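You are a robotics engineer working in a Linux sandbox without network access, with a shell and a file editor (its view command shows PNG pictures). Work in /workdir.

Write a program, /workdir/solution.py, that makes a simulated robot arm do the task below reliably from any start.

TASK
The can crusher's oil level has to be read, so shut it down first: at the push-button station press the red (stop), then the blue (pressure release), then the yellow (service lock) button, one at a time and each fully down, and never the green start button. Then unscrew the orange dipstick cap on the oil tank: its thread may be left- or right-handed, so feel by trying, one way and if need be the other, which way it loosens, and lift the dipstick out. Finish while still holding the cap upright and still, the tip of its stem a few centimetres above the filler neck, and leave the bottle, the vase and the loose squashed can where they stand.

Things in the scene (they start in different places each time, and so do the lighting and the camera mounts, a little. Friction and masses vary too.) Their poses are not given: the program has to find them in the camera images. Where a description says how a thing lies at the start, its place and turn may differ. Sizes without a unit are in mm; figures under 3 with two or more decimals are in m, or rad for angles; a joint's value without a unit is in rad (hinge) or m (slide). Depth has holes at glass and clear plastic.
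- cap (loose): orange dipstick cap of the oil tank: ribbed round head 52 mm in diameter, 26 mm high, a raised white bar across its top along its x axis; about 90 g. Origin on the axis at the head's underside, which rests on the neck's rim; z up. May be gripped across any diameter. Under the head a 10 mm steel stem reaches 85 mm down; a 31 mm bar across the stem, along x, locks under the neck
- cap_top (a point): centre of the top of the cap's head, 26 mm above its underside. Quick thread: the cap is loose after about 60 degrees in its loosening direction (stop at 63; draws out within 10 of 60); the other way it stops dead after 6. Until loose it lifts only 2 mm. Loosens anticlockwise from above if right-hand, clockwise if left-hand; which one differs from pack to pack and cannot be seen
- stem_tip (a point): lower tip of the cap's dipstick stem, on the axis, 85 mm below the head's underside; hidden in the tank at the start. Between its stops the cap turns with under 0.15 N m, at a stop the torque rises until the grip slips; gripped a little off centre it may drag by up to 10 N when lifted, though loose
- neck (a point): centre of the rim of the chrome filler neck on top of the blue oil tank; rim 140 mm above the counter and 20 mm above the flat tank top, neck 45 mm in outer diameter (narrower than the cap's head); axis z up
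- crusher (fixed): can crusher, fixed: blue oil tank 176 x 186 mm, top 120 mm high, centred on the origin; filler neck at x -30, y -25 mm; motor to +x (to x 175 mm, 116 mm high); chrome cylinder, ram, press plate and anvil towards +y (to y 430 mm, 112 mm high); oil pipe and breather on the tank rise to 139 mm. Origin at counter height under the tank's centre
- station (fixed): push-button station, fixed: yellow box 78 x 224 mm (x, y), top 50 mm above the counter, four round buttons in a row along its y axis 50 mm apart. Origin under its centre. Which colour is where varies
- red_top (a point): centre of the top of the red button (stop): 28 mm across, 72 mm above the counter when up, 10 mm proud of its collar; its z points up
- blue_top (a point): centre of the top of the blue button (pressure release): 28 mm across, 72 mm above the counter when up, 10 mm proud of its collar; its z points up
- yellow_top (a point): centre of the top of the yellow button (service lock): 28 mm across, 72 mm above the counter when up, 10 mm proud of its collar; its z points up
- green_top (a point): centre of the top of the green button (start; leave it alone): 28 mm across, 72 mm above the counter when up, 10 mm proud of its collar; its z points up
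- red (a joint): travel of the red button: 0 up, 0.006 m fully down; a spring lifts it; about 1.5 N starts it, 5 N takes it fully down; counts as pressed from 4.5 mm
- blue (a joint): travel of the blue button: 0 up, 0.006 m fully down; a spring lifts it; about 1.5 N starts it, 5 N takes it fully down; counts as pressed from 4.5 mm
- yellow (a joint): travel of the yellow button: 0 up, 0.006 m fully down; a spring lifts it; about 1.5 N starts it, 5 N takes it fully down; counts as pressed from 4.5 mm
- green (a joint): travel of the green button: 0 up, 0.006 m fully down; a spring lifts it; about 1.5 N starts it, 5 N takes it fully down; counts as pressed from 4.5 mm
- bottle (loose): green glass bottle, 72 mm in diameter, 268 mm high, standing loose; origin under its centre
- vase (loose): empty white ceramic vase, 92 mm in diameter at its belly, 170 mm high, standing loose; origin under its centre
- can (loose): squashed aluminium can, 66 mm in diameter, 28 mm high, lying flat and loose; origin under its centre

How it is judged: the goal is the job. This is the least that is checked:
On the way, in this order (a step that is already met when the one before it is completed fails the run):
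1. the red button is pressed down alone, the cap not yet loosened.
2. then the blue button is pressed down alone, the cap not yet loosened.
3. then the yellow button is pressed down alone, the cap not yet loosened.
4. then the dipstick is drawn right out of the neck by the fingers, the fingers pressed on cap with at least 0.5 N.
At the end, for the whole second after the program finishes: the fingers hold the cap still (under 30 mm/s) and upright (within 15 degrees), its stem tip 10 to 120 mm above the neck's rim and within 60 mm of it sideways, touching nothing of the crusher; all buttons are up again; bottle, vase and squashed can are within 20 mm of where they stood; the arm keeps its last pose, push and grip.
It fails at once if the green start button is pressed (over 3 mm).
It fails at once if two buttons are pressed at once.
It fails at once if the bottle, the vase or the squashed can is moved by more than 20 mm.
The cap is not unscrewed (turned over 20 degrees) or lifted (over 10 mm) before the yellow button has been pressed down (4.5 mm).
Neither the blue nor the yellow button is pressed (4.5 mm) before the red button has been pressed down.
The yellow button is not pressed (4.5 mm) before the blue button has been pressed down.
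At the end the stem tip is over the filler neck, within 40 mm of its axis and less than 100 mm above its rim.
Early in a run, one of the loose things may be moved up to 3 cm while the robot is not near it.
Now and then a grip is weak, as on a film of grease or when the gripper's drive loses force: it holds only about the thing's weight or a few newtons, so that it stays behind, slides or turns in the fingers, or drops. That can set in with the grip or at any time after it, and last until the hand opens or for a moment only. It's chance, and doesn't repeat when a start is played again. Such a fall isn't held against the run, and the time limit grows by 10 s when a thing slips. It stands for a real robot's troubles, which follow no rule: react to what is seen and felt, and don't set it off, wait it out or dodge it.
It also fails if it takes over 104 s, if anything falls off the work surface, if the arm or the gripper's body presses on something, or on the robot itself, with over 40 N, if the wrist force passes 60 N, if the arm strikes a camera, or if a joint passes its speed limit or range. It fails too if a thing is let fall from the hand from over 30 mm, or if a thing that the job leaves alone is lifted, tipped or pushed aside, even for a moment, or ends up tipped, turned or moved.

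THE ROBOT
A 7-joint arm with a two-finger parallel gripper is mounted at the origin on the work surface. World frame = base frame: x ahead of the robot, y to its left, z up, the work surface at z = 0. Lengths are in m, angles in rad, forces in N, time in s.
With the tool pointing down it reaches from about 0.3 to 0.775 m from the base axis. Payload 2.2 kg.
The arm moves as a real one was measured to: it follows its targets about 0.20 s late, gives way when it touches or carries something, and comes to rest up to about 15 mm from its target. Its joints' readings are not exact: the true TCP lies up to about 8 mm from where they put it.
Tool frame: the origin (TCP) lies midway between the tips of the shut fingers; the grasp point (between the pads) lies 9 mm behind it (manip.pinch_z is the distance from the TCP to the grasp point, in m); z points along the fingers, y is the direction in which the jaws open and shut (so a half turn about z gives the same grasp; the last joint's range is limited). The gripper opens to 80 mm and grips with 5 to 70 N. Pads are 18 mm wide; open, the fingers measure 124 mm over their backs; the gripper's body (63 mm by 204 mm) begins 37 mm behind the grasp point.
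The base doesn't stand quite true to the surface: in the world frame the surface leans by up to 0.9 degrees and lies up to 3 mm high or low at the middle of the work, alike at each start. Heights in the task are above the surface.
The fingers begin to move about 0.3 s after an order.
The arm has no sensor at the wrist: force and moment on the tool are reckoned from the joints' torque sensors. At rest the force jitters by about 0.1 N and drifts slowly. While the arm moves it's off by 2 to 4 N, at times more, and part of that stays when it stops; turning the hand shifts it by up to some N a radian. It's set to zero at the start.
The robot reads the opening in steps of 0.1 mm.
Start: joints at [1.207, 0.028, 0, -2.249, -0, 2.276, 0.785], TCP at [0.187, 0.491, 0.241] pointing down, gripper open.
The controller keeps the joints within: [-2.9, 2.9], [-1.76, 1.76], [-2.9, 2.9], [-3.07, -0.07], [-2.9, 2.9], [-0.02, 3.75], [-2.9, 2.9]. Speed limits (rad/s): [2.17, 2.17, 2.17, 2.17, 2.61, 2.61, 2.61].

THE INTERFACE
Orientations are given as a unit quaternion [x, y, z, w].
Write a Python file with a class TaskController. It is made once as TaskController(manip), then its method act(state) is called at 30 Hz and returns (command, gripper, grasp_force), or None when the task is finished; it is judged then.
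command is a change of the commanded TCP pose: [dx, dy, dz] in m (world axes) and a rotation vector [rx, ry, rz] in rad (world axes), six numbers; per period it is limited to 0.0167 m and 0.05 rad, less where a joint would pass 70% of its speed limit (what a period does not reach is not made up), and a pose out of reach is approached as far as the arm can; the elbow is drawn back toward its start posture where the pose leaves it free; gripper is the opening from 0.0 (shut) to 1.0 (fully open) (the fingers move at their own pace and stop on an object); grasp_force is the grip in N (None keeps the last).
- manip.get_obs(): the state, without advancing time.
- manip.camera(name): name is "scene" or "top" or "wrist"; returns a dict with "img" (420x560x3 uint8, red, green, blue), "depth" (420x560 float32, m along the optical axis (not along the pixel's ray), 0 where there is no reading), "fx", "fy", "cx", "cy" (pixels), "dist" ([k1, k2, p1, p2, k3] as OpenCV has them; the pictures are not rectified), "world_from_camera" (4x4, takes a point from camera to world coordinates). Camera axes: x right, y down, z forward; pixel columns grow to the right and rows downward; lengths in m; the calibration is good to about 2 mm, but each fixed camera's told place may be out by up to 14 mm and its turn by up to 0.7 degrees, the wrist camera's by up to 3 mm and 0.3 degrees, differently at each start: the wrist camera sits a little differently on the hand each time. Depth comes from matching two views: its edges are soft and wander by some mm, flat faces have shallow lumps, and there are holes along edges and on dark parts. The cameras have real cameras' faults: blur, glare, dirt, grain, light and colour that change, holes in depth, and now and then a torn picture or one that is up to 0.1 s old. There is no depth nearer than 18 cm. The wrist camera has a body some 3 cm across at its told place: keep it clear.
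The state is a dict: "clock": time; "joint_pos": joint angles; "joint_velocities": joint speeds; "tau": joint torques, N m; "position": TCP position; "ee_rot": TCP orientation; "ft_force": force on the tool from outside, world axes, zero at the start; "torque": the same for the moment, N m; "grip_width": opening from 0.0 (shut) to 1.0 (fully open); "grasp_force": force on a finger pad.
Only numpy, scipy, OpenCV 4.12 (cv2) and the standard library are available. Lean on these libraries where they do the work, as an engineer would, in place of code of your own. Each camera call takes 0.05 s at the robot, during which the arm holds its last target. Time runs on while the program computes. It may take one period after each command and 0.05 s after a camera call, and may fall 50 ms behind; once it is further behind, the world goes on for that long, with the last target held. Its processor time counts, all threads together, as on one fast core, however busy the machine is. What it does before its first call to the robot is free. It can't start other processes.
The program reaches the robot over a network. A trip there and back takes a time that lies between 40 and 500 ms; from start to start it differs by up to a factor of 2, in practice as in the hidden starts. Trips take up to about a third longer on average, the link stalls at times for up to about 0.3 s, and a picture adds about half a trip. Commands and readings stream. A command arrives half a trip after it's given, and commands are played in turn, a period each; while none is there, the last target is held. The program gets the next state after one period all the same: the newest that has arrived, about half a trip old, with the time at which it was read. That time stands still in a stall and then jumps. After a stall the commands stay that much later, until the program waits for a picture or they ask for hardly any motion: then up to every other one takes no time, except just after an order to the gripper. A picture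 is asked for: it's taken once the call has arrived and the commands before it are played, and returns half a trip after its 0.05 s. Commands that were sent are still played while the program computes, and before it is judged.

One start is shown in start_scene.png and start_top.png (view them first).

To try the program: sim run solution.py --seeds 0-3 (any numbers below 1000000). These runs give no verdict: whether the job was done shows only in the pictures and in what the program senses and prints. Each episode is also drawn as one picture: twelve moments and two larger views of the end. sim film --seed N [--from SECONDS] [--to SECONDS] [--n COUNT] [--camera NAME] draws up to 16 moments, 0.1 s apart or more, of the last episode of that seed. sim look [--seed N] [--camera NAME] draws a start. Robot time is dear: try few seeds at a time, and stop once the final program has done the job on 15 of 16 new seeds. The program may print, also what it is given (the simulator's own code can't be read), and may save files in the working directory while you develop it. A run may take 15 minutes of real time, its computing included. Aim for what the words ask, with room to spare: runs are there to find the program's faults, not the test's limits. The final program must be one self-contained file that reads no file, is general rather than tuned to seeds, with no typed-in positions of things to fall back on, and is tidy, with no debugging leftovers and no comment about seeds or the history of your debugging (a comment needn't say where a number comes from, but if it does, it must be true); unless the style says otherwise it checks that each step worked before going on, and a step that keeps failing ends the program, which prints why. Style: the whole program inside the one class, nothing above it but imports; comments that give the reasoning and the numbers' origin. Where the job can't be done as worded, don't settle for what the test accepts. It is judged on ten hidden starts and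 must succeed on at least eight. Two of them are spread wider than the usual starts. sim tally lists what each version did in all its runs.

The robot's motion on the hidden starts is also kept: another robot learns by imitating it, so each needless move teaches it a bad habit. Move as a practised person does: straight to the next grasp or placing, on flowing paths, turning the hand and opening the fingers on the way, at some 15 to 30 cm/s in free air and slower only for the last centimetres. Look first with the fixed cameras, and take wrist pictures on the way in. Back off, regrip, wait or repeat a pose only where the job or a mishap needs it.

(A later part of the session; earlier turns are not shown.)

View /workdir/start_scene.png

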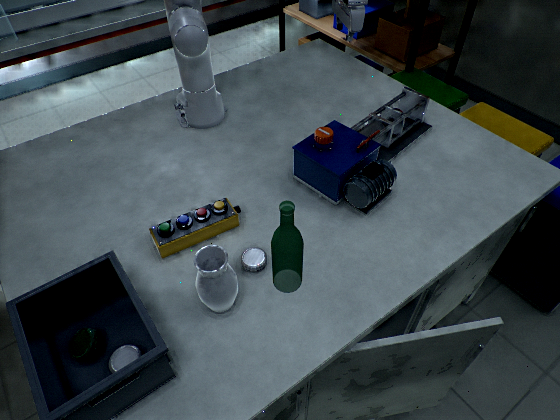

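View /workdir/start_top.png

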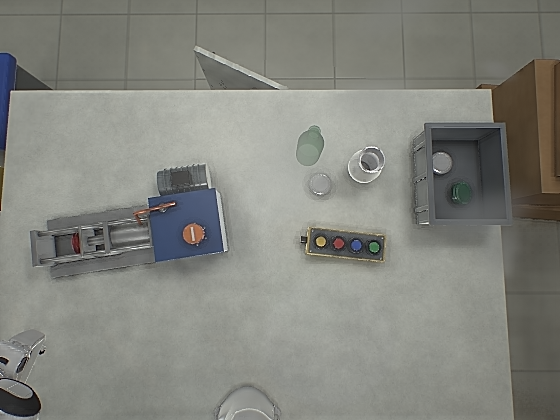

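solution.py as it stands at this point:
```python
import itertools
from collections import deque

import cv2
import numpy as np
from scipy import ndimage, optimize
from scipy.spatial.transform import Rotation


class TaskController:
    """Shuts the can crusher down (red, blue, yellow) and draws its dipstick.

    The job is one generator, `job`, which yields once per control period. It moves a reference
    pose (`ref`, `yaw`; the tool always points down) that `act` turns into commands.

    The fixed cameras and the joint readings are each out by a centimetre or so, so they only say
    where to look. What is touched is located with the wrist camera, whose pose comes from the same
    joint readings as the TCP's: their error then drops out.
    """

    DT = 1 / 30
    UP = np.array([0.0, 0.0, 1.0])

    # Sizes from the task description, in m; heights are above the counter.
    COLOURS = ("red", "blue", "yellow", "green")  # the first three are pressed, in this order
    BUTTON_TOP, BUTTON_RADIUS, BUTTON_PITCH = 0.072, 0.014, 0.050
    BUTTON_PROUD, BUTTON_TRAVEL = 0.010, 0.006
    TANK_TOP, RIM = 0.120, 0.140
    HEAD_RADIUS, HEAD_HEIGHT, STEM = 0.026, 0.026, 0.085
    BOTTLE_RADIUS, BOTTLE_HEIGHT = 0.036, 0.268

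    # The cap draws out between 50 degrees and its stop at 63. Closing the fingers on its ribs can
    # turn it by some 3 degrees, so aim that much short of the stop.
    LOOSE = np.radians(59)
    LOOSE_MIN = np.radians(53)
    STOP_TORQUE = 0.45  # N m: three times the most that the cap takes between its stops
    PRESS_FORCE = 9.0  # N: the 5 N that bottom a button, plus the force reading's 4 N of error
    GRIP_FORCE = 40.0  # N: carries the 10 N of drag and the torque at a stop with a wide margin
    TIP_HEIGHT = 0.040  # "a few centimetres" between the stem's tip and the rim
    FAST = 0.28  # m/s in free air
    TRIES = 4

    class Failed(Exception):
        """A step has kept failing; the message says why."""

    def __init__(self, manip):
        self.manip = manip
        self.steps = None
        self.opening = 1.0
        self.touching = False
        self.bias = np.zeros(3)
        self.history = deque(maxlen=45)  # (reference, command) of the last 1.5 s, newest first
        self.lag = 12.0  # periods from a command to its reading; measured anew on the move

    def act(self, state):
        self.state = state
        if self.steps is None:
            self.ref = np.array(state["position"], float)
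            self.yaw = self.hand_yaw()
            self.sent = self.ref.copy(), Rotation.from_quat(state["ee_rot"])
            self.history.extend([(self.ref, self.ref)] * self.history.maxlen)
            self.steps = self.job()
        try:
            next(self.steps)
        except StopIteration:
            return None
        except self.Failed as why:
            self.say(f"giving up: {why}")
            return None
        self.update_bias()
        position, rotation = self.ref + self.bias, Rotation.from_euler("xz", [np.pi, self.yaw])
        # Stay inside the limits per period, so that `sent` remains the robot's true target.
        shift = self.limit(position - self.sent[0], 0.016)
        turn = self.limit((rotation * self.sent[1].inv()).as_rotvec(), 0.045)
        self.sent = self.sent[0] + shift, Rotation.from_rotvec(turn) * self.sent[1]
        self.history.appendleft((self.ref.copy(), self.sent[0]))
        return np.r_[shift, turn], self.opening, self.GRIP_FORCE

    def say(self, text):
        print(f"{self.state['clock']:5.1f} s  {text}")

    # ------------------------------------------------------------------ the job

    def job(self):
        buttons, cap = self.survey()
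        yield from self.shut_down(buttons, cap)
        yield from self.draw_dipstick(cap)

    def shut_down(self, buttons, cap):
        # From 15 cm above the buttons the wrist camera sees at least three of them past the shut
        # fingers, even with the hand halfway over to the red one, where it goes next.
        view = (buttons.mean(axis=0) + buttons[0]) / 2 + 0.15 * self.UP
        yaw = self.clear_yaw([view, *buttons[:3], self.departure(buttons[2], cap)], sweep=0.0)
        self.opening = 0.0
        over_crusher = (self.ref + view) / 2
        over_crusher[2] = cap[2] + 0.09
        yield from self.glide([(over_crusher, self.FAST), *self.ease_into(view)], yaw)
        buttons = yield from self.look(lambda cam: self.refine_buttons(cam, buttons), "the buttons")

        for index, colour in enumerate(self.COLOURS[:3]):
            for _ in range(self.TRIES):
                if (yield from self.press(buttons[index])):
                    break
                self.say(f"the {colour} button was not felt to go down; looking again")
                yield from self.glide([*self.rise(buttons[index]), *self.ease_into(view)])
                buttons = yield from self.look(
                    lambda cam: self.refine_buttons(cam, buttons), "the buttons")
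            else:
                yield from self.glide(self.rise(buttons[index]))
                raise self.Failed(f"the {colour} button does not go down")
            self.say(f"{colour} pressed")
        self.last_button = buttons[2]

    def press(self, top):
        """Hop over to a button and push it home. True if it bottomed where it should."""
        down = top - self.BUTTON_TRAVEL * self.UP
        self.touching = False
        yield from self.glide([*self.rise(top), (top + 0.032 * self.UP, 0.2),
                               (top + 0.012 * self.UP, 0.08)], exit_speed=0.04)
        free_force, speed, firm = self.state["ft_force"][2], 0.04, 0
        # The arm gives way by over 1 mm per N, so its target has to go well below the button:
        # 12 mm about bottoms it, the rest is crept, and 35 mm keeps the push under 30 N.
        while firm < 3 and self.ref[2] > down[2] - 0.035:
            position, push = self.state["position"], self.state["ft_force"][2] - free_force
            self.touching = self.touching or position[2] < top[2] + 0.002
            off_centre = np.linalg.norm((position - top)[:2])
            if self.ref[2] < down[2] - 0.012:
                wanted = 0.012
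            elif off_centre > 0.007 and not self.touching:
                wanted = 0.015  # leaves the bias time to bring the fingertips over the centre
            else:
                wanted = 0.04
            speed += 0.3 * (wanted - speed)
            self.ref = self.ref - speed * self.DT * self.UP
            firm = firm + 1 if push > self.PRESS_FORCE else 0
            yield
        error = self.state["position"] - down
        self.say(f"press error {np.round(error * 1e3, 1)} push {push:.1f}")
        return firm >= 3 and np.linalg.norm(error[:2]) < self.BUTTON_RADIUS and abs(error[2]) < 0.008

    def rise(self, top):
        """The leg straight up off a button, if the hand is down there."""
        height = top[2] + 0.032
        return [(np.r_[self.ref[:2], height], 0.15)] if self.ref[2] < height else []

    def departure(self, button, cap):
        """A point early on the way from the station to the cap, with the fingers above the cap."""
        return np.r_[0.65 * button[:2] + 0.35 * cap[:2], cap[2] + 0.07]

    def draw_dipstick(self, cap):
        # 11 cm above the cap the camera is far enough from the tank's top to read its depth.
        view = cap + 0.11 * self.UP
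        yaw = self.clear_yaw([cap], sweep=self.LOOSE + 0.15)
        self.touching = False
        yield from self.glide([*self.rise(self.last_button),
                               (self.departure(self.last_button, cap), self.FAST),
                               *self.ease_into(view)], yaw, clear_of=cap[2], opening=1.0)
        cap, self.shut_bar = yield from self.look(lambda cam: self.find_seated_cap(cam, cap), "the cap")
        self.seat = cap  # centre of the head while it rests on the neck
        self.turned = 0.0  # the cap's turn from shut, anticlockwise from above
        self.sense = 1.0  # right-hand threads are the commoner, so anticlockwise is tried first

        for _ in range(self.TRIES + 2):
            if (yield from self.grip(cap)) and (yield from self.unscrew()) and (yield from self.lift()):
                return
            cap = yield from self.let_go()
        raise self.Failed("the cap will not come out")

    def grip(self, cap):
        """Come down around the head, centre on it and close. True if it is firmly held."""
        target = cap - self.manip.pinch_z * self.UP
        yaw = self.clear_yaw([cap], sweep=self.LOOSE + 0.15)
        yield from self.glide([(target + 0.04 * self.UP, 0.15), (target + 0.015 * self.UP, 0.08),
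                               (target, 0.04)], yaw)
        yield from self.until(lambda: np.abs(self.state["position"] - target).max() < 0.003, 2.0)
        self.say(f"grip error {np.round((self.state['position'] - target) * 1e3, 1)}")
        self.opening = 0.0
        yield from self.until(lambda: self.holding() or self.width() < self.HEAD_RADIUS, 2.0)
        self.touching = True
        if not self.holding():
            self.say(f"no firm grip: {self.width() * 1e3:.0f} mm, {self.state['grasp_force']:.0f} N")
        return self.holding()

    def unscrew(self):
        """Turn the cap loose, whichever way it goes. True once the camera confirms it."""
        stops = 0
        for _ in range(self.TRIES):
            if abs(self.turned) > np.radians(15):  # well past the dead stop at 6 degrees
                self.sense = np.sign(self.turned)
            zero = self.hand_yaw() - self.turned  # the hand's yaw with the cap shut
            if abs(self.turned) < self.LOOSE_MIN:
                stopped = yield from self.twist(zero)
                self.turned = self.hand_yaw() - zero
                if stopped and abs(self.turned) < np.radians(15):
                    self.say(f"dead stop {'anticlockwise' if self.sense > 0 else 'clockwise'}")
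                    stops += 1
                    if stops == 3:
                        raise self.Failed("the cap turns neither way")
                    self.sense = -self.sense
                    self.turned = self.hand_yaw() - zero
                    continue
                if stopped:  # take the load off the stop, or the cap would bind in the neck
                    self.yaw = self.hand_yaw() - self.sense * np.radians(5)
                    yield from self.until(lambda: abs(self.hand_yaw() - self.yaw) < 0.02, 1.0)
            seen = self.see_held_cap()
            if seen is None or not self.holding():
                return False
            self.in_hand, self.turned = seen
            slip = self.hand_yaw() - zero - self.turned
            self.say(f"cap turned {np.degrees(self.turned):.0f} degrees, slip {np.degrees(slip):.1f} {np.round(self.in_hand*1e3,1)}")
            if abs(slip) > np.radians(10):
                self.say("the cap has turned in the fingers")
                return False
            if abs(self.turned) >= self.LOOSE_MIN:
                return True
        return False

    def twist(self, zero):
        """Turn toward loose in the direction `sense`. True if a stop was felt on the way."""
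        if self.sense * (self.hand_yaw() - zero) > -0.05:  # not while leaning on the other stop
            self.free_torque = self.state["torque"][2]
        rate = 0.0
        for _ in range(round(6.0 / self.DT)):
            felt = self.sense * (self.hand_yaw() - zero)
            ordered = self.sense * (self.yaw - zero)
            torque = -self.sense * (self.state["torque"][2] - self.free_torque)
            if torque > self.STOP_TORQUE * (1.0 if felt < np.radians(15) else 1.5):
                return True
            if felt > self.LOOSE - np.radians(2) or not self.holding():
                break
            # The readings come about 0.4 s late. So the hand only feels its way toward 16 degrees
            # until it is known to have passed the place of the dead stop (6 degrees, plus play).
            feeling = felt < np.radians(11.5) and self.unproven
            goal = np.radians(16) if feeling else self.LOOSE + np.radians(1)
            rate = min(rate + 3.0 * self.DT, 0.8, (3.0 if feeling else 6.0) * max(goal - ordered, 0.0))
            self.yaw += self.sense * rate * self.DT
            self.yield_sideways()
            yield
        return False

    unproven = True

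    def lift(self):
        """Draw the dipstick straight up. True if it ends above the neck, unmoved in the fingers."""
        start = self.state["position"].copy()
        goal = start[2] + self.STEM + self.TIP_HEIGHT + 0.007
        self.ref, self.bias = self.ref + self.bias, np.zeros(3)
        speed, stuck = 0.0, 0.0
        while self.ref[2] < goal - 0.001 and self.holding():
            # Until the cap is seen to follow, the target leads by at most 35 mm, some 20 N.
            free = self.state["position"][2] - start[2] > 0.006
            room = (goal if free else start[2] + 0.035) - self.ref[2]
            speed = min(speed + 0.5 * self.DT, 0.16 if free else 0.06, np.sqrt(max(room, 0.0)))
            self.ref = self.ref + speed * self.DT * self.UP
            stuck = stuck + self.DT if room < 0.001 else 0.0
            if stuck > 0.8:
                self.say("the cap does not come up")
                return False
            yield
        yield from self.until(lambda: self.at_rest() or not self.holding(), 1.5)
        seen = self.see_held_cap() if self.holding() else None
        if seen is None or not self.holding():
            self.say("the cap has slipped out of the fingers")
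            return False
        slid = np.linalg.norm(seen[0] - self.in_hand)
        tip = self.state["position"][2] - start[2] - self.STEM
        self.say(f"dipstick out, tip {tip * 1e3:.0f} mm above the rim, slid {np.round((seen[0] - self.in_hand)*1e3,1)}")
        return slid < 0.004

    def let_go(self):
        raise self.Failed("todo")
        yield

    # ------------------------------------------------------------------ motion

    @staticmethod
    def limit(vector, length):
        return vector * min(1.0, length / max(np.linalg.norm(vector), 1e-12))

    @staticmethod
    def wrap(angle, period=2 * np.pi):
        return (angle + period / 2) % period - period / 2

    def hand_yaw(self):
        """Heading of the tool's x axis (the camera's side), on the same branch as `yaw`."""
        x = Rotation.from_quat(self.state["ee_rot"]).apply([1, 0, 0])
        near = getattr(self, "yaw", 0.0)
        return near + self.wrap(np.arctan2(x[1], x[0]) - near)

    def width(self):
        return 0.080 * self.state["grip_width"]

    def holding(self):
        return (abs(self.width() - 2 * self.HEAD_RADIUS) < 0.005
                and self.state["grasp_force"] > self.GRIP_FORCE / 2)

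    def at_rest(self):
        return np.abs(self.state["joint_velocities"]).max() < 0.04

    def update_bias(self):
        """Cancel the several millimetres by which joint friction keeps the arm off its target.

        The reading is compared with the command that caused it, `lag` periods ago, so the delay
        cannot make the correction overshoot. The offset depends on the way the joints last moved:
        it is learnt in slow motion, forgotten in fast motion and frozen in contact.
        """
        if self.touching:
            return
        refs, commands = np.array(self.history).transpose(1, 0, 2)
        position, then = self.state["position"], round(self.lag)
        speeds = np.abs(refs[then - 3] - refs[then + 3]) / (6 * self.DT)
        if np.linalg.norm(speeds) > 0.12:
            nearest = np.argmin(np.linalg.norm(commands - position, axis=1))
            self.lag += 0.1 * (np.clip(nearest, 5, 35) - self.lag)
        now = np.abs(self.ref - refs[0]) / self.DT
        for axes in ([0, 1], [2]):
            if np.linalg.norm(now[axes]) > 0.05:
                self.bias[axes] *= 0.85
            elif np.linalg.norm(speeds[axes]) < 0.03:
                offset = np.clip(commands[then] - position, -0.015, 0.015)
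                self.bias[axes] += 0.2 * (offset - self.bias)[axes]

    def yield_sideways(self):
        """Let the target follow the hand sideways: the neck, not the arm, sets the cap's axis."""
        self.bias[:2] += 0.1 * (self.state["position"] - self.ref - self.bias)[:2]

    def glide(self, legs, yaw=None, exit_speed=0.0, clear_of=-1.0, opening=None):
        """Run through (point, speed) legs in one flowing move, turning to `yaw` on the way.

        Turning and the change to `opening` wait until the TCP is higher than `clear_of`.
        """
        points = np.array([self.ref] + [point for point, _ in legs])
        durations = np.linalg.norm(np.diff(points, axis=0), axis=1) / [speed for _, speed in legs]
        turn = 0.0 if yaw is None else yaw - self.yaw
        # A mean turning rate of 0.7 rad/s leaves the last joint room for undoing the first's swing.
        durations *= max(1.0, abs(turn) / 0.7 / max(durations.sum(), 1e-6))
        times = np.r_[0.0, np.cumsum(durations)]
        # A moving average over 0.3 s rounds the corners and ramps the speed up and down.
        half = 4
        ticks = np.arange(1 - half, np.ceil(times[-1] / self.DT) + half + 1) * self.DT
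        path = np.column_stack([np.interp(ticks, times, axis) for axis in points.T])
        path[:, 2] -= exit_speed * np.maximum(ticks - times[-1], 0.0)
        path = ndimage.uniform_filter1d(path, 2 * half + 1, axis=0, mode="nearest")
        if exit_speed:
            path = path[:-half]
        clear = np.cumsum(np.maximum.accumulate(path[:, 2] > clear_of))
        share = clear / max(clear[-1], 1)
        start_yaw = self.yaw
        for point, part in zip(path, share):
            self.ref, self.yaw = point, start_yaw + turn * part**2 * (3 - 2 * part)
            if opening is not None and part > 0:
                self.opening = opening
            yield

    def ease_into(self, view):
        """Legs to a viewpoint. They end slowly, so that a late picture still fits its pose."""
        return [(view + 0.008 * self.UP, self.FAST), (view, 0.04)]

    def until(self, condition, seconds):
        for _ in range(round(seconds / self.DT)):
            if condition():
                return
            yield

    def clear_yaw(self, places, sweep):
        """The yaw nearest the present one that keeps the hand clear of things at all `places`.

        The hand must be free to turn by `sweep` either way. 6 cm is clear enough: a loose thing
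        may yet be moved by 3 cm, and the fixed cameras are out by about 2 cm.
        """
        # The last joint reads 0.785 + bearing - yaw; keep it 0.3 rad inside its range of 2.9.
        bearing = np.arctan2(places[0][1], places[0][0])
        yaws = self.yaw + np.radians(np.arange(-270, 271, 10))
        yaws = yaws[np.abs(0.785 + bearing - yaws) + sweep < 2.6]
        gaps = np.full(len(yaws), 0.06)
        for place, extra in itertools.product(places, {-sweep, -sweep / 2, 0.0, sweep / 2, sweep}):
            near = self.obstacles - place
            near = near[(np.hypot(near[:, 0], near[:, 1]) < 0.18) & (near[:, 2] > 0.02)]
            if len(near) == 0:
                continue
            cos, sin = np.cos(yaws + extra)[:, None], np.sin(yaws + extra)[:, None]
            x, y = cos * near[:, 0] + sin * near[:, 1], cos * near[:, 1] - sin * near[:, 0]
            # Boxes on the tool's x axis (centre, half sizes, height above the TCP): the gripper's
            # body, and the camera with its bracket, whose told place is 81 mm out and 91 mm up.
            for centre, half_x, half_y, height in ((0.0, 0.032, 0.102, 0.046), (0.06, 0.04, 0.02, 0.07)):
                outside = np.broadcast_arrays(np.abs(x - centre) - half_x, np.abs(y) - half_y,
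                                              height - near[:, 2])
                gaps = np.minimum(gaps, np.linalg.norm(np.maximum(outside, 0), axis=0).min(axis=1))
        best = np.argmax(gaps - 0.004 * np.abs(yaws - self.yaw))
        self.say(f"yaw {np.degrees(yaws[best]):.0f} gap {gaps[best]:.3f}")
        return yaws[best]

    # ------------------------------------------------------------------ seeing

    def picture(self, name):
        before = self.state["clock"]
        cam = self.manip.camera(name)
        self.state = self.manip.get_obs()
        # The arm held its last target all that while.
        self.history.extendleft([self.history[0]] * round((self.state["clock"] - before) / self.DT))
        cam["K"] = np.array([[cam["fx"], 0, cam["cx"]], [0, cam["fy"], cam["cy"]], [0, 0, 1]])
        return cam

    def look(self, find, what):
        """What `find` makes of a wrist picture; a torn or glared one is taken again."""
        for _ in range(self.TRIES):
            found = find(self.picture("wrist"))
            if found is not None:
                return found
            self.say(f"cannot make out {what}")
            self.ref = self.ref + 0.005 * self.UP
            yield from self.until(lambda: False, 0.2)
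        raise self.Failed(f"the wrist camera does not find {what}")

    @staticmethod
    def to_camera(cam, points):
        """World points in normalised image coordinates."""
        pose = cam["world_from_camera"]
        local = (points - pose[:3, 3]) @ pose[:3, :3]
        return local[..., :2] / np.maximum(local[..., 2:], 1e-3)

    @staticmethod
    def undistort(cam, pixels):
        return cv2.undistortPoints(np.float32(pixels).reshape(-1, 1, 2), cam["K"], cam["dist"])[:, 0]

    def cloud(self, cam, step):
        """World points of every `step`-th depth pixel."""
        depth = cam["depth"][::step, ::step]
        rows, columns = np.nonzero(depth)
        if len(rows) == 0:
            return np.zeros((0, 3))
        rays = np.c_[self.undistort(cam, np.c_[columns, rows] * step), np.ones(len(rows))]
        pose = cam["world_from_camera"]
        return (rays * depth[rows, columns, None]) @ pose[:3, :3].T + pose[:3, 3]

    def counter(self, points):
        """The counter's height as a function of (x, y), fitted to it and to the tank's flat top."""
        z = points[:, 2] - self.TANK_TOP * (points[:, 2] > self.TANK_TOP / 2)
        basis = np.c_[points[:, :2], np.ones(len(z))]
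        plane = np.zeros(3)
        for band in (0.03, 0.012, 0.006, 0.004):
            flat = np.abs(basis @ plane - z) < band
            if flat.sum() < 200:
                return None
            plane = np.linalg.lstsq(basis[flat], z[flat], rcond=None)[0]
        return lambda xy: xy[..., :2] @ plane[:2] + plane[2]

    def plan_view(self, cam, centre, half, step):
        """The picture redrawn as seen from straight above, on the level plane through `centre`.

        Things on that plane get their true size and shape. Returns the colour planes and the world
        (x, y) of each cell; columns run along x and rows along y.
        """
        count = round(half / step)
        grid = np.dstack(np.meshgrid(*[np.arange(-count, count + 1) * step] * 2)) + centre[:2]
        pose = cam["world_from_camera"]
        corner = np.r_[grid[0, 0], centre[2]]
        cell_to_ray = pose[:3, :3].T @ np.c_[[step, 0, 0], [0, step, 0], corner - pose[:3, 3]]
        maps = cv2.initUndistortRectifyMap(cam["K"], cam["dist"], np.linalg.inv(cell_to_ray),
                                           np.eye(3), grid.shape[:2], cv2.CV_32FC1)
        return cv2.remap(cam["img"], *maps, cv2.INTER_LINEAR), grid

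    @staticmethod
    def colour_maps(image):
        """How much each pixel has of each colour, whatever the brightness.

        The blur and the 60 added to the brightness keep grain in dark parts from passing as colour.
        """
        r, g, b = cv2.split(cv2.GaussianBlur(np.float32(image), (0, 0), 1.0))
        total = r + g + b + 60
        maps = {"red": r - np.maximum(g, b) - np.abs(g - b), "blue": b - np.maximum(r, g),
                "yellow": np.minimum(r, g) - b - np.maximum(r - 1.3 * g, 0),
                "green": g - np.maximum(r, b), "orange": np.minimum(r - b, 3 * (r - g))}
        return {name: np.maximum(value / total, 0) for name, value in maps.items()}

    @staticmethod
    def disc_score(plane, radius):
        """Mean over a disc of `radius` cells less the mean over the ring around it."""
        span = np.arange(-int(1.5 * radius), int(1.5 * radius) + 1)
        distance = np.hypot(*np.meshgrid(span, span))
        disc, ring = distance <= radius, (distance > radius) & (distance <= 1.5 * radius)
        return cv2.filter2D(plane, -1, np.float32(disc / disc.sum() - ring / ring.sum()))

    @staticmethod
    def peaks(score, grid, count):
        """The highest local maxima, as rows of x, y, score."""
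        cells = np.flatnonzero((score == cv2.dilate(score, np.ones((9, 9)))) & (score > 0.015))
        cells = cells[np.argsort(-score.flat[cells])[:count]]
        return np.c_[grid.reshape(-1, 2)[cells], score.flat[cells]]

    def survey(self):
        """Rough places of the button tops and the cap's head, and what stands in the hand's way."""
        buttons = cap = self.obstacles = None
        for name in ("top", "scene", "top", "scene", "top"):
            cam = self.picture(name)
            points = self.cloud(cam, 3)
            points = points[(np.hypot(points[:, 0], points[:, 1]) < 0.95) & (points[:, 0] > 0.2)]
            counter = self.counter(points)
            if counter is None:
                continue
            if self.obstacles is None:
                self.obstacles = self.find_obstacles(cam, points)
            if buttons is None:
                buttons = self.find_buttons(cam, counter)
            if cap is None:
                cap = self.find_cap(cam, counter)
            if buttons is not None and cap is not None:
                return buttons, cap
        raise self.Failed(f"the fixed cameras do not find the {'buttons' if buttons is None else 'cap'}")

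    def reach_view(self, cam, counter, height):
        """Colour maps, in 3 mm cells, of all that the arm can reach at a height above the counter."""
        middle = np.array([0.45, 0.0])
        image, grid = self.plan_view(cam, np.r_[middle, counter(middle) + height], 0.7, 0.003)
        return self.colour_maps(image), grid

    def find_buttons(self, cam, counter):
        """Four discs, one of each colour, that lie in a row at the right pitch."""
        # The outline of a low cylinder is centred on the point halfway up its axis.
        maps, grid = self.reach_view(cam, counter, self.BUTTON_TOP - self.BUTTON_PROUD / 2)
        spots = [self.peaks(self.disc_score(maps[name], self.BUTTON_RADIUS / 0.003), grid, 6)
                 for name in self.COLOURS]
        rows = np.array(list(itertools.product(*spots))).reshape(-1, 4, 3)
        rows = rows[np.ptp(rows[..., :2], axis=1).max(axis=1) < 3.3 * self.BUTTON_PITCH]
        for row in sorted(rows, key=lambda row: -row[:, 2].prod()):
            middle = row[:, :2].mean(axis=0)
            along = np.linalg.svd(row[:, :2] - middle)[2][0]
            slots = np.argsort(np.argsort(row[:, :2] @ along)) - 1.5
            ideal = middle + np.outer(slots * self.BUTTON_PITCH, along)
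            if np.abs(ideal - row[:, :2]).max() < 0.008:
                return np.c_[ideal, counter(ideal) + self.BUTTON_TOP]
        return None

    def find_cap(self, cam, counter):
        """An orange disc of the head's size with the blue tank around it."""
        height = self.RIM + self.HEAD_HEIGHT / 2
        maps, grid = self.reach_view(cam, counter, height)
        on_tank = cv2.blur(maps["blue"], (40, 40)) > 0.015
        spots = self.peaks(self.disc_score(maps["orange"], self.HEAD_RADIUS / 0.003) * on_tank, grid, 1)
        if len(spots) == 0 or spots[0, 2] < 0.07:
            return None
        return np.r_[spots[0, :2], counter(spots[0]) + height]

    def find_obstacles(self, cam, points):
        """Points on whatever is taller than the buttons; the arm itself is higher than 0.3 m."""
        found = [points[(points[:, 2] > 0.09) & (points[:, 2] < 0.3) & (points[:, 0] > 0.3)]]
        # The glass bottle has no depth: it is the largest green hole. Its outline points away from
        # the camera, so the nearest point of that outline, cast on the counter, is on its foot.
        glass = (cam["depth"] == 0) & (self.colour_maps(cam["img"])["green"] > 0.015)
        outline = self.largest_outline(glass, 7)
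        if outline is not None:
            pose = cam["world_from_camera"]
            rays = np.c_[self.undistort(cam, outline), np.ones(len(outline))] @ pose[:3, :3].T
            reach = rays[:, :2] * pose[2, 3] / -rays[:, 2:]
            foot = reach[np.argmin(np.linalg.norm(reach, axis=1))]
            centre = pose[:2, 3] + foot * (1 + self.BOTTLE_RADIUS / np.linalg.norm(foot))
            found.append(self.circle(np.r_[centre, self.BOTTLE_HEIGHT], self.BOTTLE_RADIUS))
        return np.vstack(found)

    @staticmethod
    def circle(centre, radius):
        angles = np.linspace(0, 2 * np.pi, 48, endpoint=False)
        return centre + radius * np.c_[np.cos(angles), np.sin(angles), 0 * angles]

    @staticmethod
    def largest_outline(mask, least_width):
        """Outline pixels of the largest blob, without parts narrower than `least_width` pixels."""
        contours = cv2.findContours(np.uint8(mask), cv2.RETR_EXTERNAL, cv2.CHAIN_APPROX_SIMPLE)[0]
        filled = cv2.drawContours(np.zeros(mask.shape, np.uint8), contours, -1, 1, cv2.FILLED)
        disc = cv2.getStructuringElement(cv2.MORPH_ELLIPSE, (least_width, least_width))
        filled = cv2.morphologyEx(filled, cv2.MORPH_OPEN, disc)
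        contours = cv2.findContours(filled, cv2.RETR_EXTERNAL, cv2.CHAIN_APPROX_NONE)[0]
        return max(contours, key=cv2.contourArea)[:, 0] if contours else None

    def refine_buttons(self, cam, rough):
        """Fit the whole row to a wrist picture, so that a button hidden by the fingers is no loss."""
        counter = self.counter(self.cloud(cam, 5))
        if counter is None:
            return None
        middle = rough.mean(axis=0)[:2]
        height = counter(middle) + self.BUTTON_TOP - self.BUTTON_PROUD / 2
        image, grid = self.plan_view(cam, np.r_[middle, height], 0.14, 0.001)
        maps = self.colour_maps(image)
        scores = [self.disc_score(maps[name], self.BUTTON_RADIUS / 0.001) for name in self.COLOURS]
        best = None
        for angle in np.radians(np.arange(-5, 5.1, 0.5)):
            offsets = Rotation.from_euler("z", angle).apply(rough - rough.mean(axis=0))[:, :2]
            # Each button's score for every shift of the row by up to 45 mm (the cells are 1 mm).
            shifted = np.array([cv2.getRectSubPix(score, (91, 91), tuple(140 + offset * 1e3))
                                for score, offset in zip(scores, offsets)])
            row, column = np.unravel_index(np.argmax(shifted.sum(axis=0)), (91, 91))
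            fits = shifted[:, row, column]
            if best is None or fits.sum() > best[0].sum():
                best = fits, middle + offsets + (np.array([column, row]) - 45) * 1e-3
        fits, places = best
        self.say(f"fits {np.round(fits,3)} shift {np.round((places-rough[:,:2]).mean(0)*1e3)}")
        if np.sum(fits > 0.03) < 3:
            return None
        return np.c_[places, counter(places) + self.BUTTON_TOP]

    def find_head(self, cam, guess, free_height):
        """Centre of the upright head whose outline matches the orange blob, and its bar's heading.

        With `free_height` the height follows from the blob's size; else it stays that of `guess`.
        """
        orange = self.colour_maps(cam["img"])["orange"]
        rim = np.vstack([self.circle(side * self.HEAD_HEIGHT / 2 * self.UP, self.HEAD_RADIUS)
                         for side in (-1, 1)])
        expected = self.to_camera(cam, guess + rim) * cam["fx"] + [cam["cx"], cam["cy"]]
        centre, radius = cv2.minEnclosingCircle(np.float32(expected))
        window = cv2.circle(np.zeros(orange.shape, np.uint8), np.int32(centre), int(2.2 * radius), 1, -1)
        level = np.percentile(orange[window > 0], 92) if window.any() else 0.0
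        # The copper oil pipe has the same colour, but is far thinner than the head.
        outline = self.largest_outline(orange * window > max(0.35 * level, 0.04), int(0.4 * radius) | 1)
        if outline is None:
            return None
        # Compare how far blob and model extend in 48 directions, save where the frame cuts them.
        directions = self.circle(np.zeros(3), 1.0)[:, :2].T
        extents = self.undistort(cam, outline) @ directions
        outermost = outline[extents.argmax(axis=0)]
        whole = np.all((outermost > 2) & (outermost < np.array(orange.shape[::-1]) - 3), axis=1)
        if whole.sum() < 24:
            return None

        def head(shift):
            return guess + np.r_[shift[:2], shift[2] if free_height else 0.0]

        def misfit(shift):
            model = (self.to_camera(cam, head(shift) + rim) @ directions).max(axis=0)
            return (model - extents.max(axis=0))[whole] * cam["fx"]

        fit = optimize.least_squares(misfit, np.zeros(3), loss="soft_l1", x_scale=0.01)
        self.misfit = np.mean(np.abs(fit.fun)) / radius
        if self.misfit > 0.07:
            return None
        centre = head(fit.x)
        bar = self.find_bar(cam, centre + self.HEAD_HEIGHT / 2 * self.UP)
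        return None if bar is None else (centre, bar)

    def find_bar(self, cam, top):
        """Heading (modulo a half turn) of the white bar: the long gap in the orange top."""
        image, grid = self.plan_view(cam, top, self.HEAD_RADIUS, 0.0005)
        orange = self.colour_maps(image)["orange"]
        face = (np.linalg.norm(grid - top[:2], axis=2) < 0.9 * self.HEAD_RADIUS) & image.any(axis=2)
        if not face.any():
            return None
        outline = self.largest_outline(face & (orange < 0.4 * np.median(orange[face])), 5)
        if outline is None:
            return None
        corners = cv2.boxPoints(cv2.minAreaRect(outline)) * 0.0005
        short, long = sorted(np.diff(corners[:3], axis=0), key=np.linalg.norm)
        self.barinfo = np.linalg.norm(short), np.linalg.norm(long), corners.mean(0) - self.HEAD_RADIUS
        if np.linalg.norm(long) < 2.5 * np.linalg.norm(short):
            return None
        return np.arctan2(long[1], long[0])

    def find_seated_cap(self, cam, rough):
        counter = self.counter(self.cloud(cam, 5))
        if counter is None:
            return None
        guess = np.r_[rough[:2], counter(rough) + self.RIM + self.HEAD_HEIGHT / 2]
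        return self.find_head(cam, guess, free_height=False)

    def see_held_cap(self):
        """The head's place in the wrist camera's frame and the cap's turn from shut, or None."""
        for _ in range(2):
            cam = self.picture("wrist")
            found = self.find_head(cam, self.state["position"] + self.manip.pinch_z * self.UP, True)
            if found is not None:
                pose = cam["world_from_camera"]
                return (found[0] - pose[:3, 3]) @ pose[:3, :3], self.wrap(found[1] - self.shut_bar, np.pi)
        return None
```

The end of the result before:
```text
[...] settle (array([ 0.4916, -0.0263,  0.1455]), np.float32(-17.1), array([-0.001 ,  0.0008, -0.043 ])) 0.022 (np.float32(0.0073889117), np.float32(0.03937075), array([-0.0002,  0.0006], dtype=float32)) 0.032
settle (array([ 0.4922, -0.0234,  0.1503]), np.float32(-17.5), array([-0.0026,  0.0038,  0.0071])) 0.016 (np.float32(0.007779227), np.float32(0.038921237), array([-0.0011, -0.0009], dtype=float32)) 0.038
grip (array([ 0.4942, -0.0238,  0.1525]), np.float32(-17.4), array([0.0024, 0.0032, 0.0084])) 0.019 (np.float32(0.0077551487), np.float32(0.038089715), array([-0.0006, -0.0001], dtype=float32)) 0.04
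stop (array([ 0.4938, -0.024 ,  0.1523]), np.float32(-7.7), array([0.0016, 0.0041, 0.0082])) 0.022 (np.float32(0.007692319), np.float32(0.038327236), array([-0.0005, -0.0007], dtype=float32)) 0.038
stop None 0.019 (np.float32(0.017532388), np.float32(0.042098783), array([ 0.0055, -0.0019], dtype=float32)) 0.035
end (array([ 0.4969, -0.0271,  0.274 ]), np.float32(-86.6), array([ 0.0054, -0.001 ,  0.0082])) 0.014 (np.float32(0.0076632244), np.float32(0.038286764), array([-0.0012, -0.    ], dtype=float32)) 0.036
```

```bash
cd /workdir; cat > t2.py <<'E'
import pickle,glob,numpy as np,cv2
from solution import TaskController as T
s=T(None);R=[]
for f in sorted(glob.glob('data/e_*')):
    log,pics=pickle.load(open(f,'rb'))
    for j in (9,11,13,15,16):
        im=pics[j][2]['img'];r,g,b=cv2.split(cv2.GaussianBlur(np.float32(im),(0,0),1));t=r+g+b+60
        sl=(slice(130,330),slice(170,400)) if j<12 else (slice(220,420),slice(150,380))
        f=lambda o:cv2.applyColorMap(np.clip(o*400+100,0,255).astype('u1'),cv2.COLORMAP_TURBO)[sl]
        R.append(np.hstack([im[...,::-1][sl],f(np.minimum(r-b,3*(r-g))/t),f(2*(r-g)/t)]))
cv2.imwrite('pics/v.png',cv2.resize(np.hstack([np.vstack(R[:5]),np.vstack(R[5:])]),None,fx=1.3,fy=1.3))
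d=pickle.load(open(sorted(glob.glob('data/g_*'))[4],'rb'));cam=d['top'];cam["K"] = np.array([[cam["fx"], 0, cam["cx"]], [0, cam["fy"], cam["cy"]], [0, 0, 1]])
p=s.cloud(cam,1);o=np.zeros((500,500,3),'u1')
p=p[np.argsort(p[:,2])];col=cv2.applyColorMap(np.clip(p[:,2]/.2*255,0,255).astype('u1'),cv2.COLORMAP_TURBO)[:,0]
for q,c in zip(p,col): cv2.circle(o,(int((-.15-q[1])*1e3),int((.85-q[0])*1e3)),2,c.tolist(),-1)
cv2.imwrite('pics/o.png',o)
E
python3 t2.py
```

View /workdir/pics/v.png

View /workdir/pics/o.png

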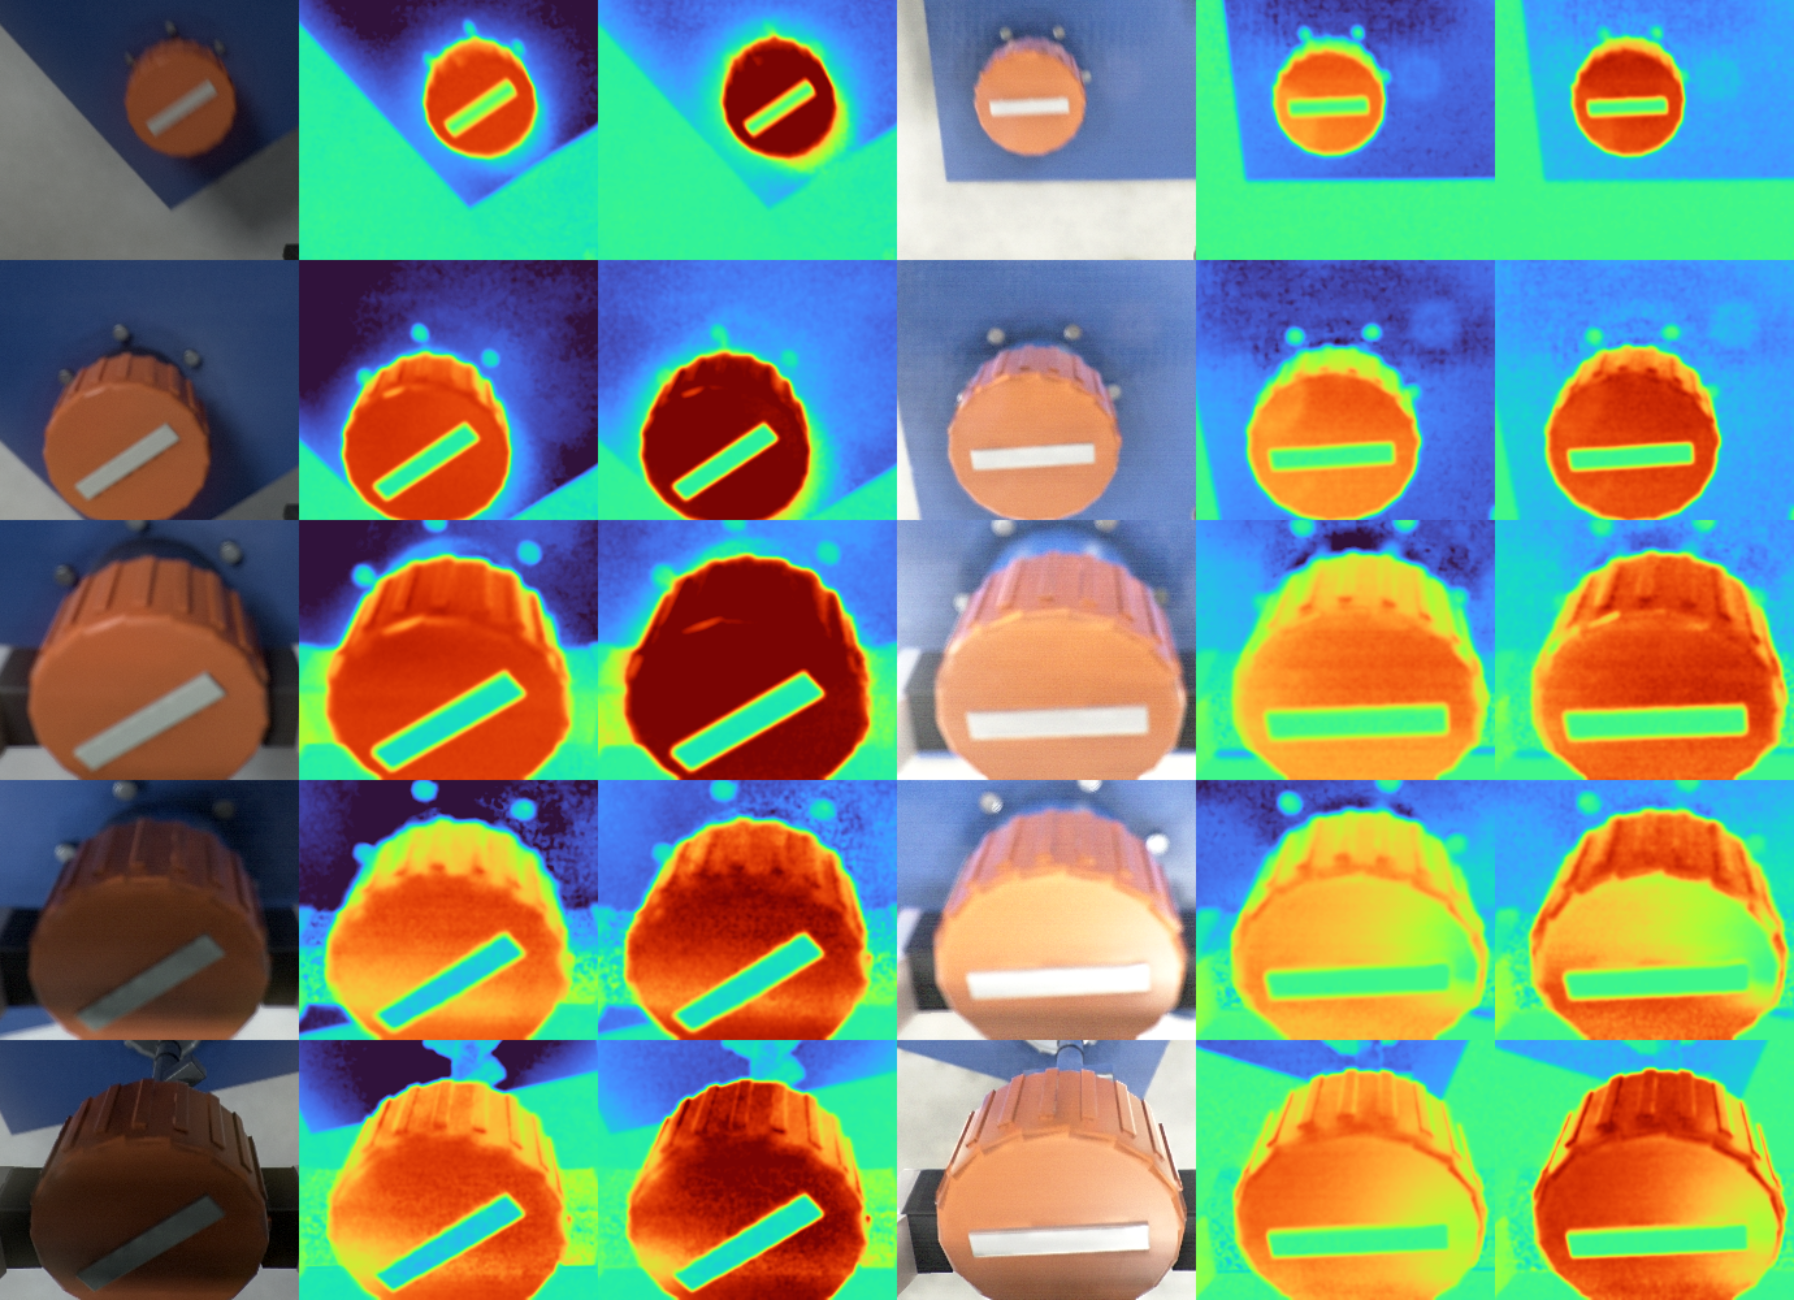

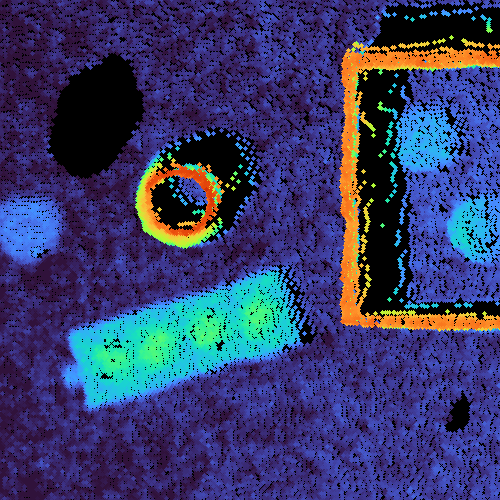

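```bash
cd /workdir; cat > ed1.py <<'E'
import re
s=open('solution.py').read()
def rep(a,b):
    global s
    assert s.count(a)==1,(s.count(a),a); s=s.replace(a,b)
def func(name,new):
    global s
    m=re.search(r'    def %s\(.*?(?=\n    (def |@|# -----|unproven)|\Z)'%name,s,re.S); assert m,name
    s=s[:m.start()]+new.strip('\n')+'\n'+s[m.end():]
rep('''        self.bias = np.zeros(3)
        self.history''','''        self.lean = np.zeros(3)  # rotation vector that tips the hand out of the vertical
        self.bias = np.zeros(3)
        self.history''')
rep('Rotation.from_euler("xz", [np.pi, self.yaw])\n','self.attitude(self.yaw, self.lean)\n')
rep('''        yaw = self.clear_yaw([view, *buttons[:3], self.departure(buttons[2], cap)], sweep=0.0)
''','''        red, blue, yellow = buttons[:3] - self.BUTTON_TRAVEL * self.UP
        hop = self.HOP * self.UP
        route = [view, red, (red + blue) / 2 + hop, blue, (blue + yellow) / 2 + hop, yellow,
                 *np.linspace(yellow + hop, self.departure(yellow, cap), 4)]
        # Leaning about the row's own axis gains room beside it and none is lost over the buttons.
        row = (blue - red) / np.linalg.norm(blue - red)
        leans = np.outer(np.radians([0, 12, -12, 24, -24]), row)
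        yaw, lean = self.clear_attitude(route, leans)
''')
rep('*self.ease_into(view)], yaw)\n        buttons','*self.ease_into(view)], yaw, lean)\n        buttons')
rep('''    FAST = 0.28''','''    HOP = 0.032  # height over the buttons between presses: twice the arm's worst error
    FAST = 0.28''')
rep('(top + 0.032 * self.UP, 0.2)','(top + self.HOP * self.UP, 0.2)')
rep('top[2] + 0.032','top[2] + self.HOP')
rep('''        down = top - self.BUTTON_TRAVEL * self.UP
''','''        # A leaning hand touches with the edge of its 18 mm wide fingertips, ahead of the TCP.
        top = top + 0.009 * np.sin(np.linalg.norm(self.lean)) * self.UP
        down = top - self.BUTTON_TRAVEL * self.UP
''')
rep('''        yaw = self.clear_yaw([cap], sweep=self.LOOSE + 0.15)
        self.touching = False''','''        self.touching = False''')
rep('''*self.ease_into(view)], yaw, clear_of=cap[2], opening=1.0)''','''*self.ease_into(view)],
                              self.turning_yaw(cap), np.zeros(3), clear_of=cap[2], opening=1.0)''')
rep('''        yaw = self.clear_yaw([cap], sweep=self.LOOSE + 0.15)
''','')
rep('(target, 0.04)], yaw)','(target, 0.04)], self.turning_yaw(cap))')
rep('def glide(self, legs, yaw=None, exit','def glide(self, legs, yaw=None, lean=None, exit')
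rep('''        start_yaw = self.yaw
        for point, part in zip(path, share):
            self.ref, self.yaw = point, start_yaw + turn * part**2 * (3 - 2 * part)
''','''        start_yaw, start_lean = self.yaw, self.lean
        tip = 0.0 if lean is None else lean - self.lean
        for point, part in zip(path, share**2 * (3 - 2 * share)):
            self.ref, self.yaw, self.lean = point, start_yaw + part * turn, start_lean + part * tip
''')
rep('''        durations *= max(1.0, abs(turn) / 0.7 / max(durations.sum(), 1e-6))
''','''        durations *= max(1.0, abs(turn) / 0.7 / max(durations.sum(), 1e-6))
''')
func('clear_yaw','''
    @staticmethod
    def attitude(yaw, lean):
        return Rotation.from_rotvec(lean) * Rotation.from_euler("xz", np.c_[np.pi + 0 * yaw, yaw].squeeze())

    def clear_attitude(self, route, leans, sweep=(0.0,)):
        """The yaw and lean that keep the hand clear of things along `route` for the least turning.

        The hand must also be free at each turn in `sweep`. 6 cm is clear enough: a loose thing may
        yet be moved by 3 cm, and the arm strays by up to half that.
        """
        # The last joint reads 0.785 + bearing - yaw; keep it 0.3 rad inside its range of 2.9.
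        bearing = np.arctan2(route[0][1], route[0][0])
        yaws = self.yaw + np.radians(np.arange(-270, 271, 10))
        yaws = yaws[np.abs(0.785 + bearing - yaws[:, None] - sweep).max(axis=1) < 2.6]
        near = np.vstack([self.obstacles - place for place in route])
        near = near[(np.hypot(near[:, 0], near[:, 1]) < 0.17) & (near[:, 2] > 0.02)]
        near = np.unique(np.round(near / 0.008), axis=0) * 0.008
        best = (-np.inf,)
        for lean in leans:
            cost = 0.004 * np.abs(yaws - self.yaw) + 0.025 * np.linalg.norm(lean)  # m of gap per rad
            if 0.06 - cost.min() < best[0]:
                continue
            gaps = np.full(len(yaws), 0.06)
            for turn, (centre, half_x, half_y, height) in itertools.product(sweep, self.HAND):
                local = near @ self.attitude(yaws + turn, lean).as_matrix()
                outside = np.abs(local[..., :2] - [centre, 0]) - [half_x, half_y]
                outside = np.maximum(np.dstack([outside, local[..., 2] + height]), 0)
                gaps = np.minimum(gaps, np.linalg.norm(outside, axis=2).min(axis=1, initial=1.0))
            pick = np.argmax(gaps - cost)
            if gaps[pick] - cost[pick] > best[0]:
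                best = gaps[pick] - cost[pick], yaws[pick], lean, gaps[pick]
        self.say(f"yaw {np.degrees(best[1]):.0f} lean {np.degrees(np.linalg.norm(best[2])):.0f} gap {best[3]:.3f}")
        return best[1:3]

    def turning_yaw(self, cap):
        """A yaw from which the hand can turn the cap all the way in either direction."""
        sweep = np.linspace(-1, 1, 5) * (self.LOOSE + 0.15)
        return self.clear_attitude([cap - self.manip.pinch_z * self.UP], np.zeros((1, 3)), sweep)[0]
''')
rep('''
    # The cap draws out''','''    # The hand as boxes that reach up from a height above the TCP (centre along the tool's x, half
    # sizes, that height): gripper's body, camera with bracket (told 81 mm out, 91 mm up), wrist.
    HAND = ((0.0, 0.032, 0.102, 0.046), (0.06, 0.04, 0.02, 0.07), (0.0, 0.055, 0.055, 0.11))

    # The cap draws out''')
rep('''                return buttons, cap
''','''                self.obstacles = self.obstacles[np.linalg.norm(self.obstacles - cap, axis=1) > 0.06]
                return buttons, cap
''')
rep('''            found.append(self.circle(np.r_[centre, self.BOTTLE_HEIGHT], self.BOTTLE_RADIUS))
''','''            found += [self.circle(np.r_[centre, share * self.BOTTLE_HEIGHT], self.BOTTLE_RADIUS)
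                      for share in (0.5, 0.75, 1.0)]
''')
rep('''"orange": np.minimum(r - b, 3 * (r - g))}''','''"orange": np.minimum(r - b, 3 * np.minimum(r - g, g - b)),
                "warm": 2 * (r - g)}  # also takes in the cap's flanks, where they mirror the tank''')
rep('''        orange = self.colour_maps(cam["img"])["orange"]
''','''        orange = self.colour_maps(cam["img"])["warm"]
''')
rep('max(0.35 * level, 0.04)','max(0.4 * level, 0.05)')
func('find_bar','''
    def find_bar(self, cam, top):
        """Heading (modulo a half turn) of the white bar, from the direction of its long edges.

        Edges survive the glare that can bleach part of the cap as white as the bar.
        """
        image, grid = self.plan_view(cam, top, self.HEAD_RADIUS, 0.0005)
        face = np.linalg.norm(grid - top[:2], axis=2) < 0.7 * self.HEAD_RADIUS
        face &= ndimage.binary_erosion(image.any(axis=2), iterations=6)
        orange = cv2.GaussianBlur(self.colour_maps(image)["orange"], (0, 0), 1.0)
        edges = (cv2.Scharr(orange, -1, 1, 0) + 1j * cv2.Scharr(orange, -1, 0, 1))[face] ** 2
        self.barinfo = abs(edges.sum()) / np.abs(edges).sum()
        if abs(edges.sum()) <= 0.5 * np.abs(edges).sum():
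            return None
        return np.angle(edges.sum()) / 2 + np.pi / 2
''')
open('solution.py','w').write(s)
E
python3 ed1.py
sed -i 's/if n==.top.: s.clear_yaw.*/if n=="top":\n            s.manip.camera=lambda n:d[n];s.manip.get_obs=lambda:s.state;s.ref=np.array([.187,.49,.24]);s.history.append((0,0));B,C=s.survey();t=time.process_time();next(s.shut_down(B,C));s.turning_yaw(C);print(time.process_time()-t);s.yaw=1.207/; s/print(n,None.*/print(n,B is not None,C,round(time.process_time()-t,3))/' t1.py; python3 t1.py
```

```text
top True [0.474 0.186 0.157] 0.376
  0.0 s  yaw 69 lean 0 gap 0.060
  0.0 s  yaw 69 lean 0 gap 0.060
0.004890145000000068
scene True [0.45   0.198  0.1501] 0.411
top True [0.465  0.036  0.1535] 0.325
  0.0 s  yaw 129 lean 0 gap 0.060
  0.0 s  yaw 69 lean 0 gap 0.060
0.005213000999999995
scene False [0.453  0.054  0.1393] 0.361
top True [ 0.498  -0.015   0.1537] 0.335
  0.0 s  yaw 149 lean 0 gap 0.060
  0.0 s  yaw 69 lean 0 gap 0.060
0.015363833999999521
scene True [ 0.477  -0.012   0.1686] 0.358
top True [0.447  0.06   0.1485] 0.33
  0.0 s  yaw 149 lean 0 gap 0.056
  0.0 s  yaw 69 lean 0 gap 0.060
0.007858052000000448
scene True [0.45   0.048  0.1432] 0.326
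top True [0.534  0.12   0.1493] 0.323
  0.0 s  yaw 79 lean 24 gap 0.031
  0.0 s  yaw 69 lean 0 gap 0.060
0.01662965500000002
scene True [0.534  0.132  0.1531] 0.333
top True [0.441  0.222  0.1468] 0.332
  0.0 s  yaw 69 lean 0 gap 0.060
  0.0 s  yaw 69 lean 0 gap 0.060
0.004110847999999834
scene True [0.429  0.243  0.1517] 0.322
top True [0.516  0.147  0.1424] 0.318
  0.0 s  yaw 69 lean 0 gap 0.060
  0.0 s  yaw 69 lean 0 gap 0.060
0.0036678399999985345
scene False [0.507 0.15  0.161] 0.324
top True [0.525  0.24   0.1441] 0.333
  0.0 s  yaw 69 lean 0 gap 0.060
  0.0 s  yaw 69 lean 0 gap 0.060
0.0037621259999998102
scene True [0.513  0.24   0.1461] 0.343
  0.0 s  fits [0.247 0.136 0.14  0.127] shift [ 11. -24.]
[ 0.3936 -0.3498  0.0766  0.4189 -0.4977  0.0815  0.4105 -0.4484  0.0799  0.402  -0.3991  0.0782] 0.15361794900000092
  0.0 s  fits [0.256 0.135 0.139 0.128] shift [ 11. -23.]
[ 0.393  -0.3489  0.0766  0.4195 -0.4966  0.0815  0.4107 -0.4474  0.0799  0.4018 -0.3981  0.0782] 0.15744134200000026
seated (array([0.4621, 0.0401, 0.1533]), np.float32(0.3272804)) 0.034097234677947404 0.7785058 0.04865926100000095
tocap (array([0.4625, 0.0427, 0.1604]), np.float32(19.2), array([ 0.0192, -0.0148, -0.1079])) 0.023 0.6822489 0.033
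seated (array([0.4626, 0.0406, 0.1541]), np.float32(0.30475366)) 0.01805213859584518 0.8428797 0.04389979200000127
tocap (array([0.4627, 0.0418, 0.1571]), np.float32(17.5), array([ 0.0193, -0.0184, -0.1135])) 0.015 0.8162832 0.033
settle (array([0.4607, 0.0411, 0.1524]), np.float32(17.7), array([-0.0022,  0.0041, -0.0375])) 0.011 0.8763364 0.038
settle (array([0.4593, 0.0407, 0.1506]), np.float32(17.5), array([-0.0025,  0.0037,  0.0058])) 0.011 0.8406302 0.048
grip (array([0.4609, 0.041 , 0.1522]), np.float32(17.5), array([-0.0009,  0.0041,  0.0074])) 0.017 0.8751733 0.052
stop (array([0.4603, 0.0414, 0.1524]), np.float32(30.8), array([-0.0018,  0.0038,  0.0075])) 0.013 0.8669709 0.054
stop (array([0.4619, 0.0439, 0.1515]), np.float32(129.5), array([0.0012, 0.0021, 0.0058])) 0.015 0.8504235 0.054
end (array([0.4634, 0.0418, 0.2651]), np.float32(132.4), array([0.0006, 0.0024, 0.005 ])) 0.017 0.84525615 0.048
  0.0 s  fits [0.179 0.086 0.132 0.112] shift [ -1. -10.]
[ 0.4472 -0.4264  0.079   0.4345 -0.4748  0.0805  0.4598 -0.3781  0.0774  0.4725 -0.3297  0.0759] 0.16138606899999886
  0.0 s  fits [ 0.177 -0.007  0.137  0.112] shift [ -1. -10.]
[ 0.4472 -0.4264  0.079   0.4345 -0.4748  0.0805  0.4598 -0.3781  0.0775  0.4725 -0.3297  0.076 ] 0.15902224100000062
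seated (array([ 0.495 , -0.0221,  0.1537]), np.float32(2.8328342)) 0.017962878048935812 0.8586562 0.036544769999999005
tocap (array([ 0.4944, -0.0234,  0.1503]), np.float32(162.4), array([-0.005 , -0.0062, -0.1169])) 0.011 0.9010091 0.026
seated (array([ 0.4955, -0.0219,  0.1539]), np.float32(2.839179)) 0.025412847024492553 0.8749774 0.043697478000000345
tocap (array([ 0.4945, -0.024 ,  0.1486]), np.float32(162.7), array([-0.0049, -0.0073, -0.1189])) 0.01 0.932518 0.028
settle (array([ 0.4936, -0.0222,  0.1505]), np.float32(162.6), array([ 0.001 ,  0.0049, -0.0379])) 0.01 0.9476207 0.035
settle (array([ 0.493 , -0.0218,  0.1512]), np.float32(162.0), array([-0.0018,  0.0053,  0.0081])) 0.011 0.94755685 0.041
grip (array([ 0.4947, -0.0227,  0.1528]), np.float32(161.9), array([0.0029, 0.0043, 0.0087])) 0.014 0.93971723 0.04
stop (array([ 0.4941, -0.0228,  0.1526]), np.float32(171.7), array([0.0019, 0.0053, 0.0085])) 0.015 0.9655324 0.052
stop (array([ 0.4943, -0.0204,  0.1543]), np.float32(91.0), array([ 0.0064, -0.0013,  0.0095])) 0.015 0.95243925 0.041
end (array([ 0.497 , -0.027 ,  0.2739]), np.float32(94.5), array([ 0.0055, -0.001 ,  0.0081])) 0.016 0.956265 0.044
```

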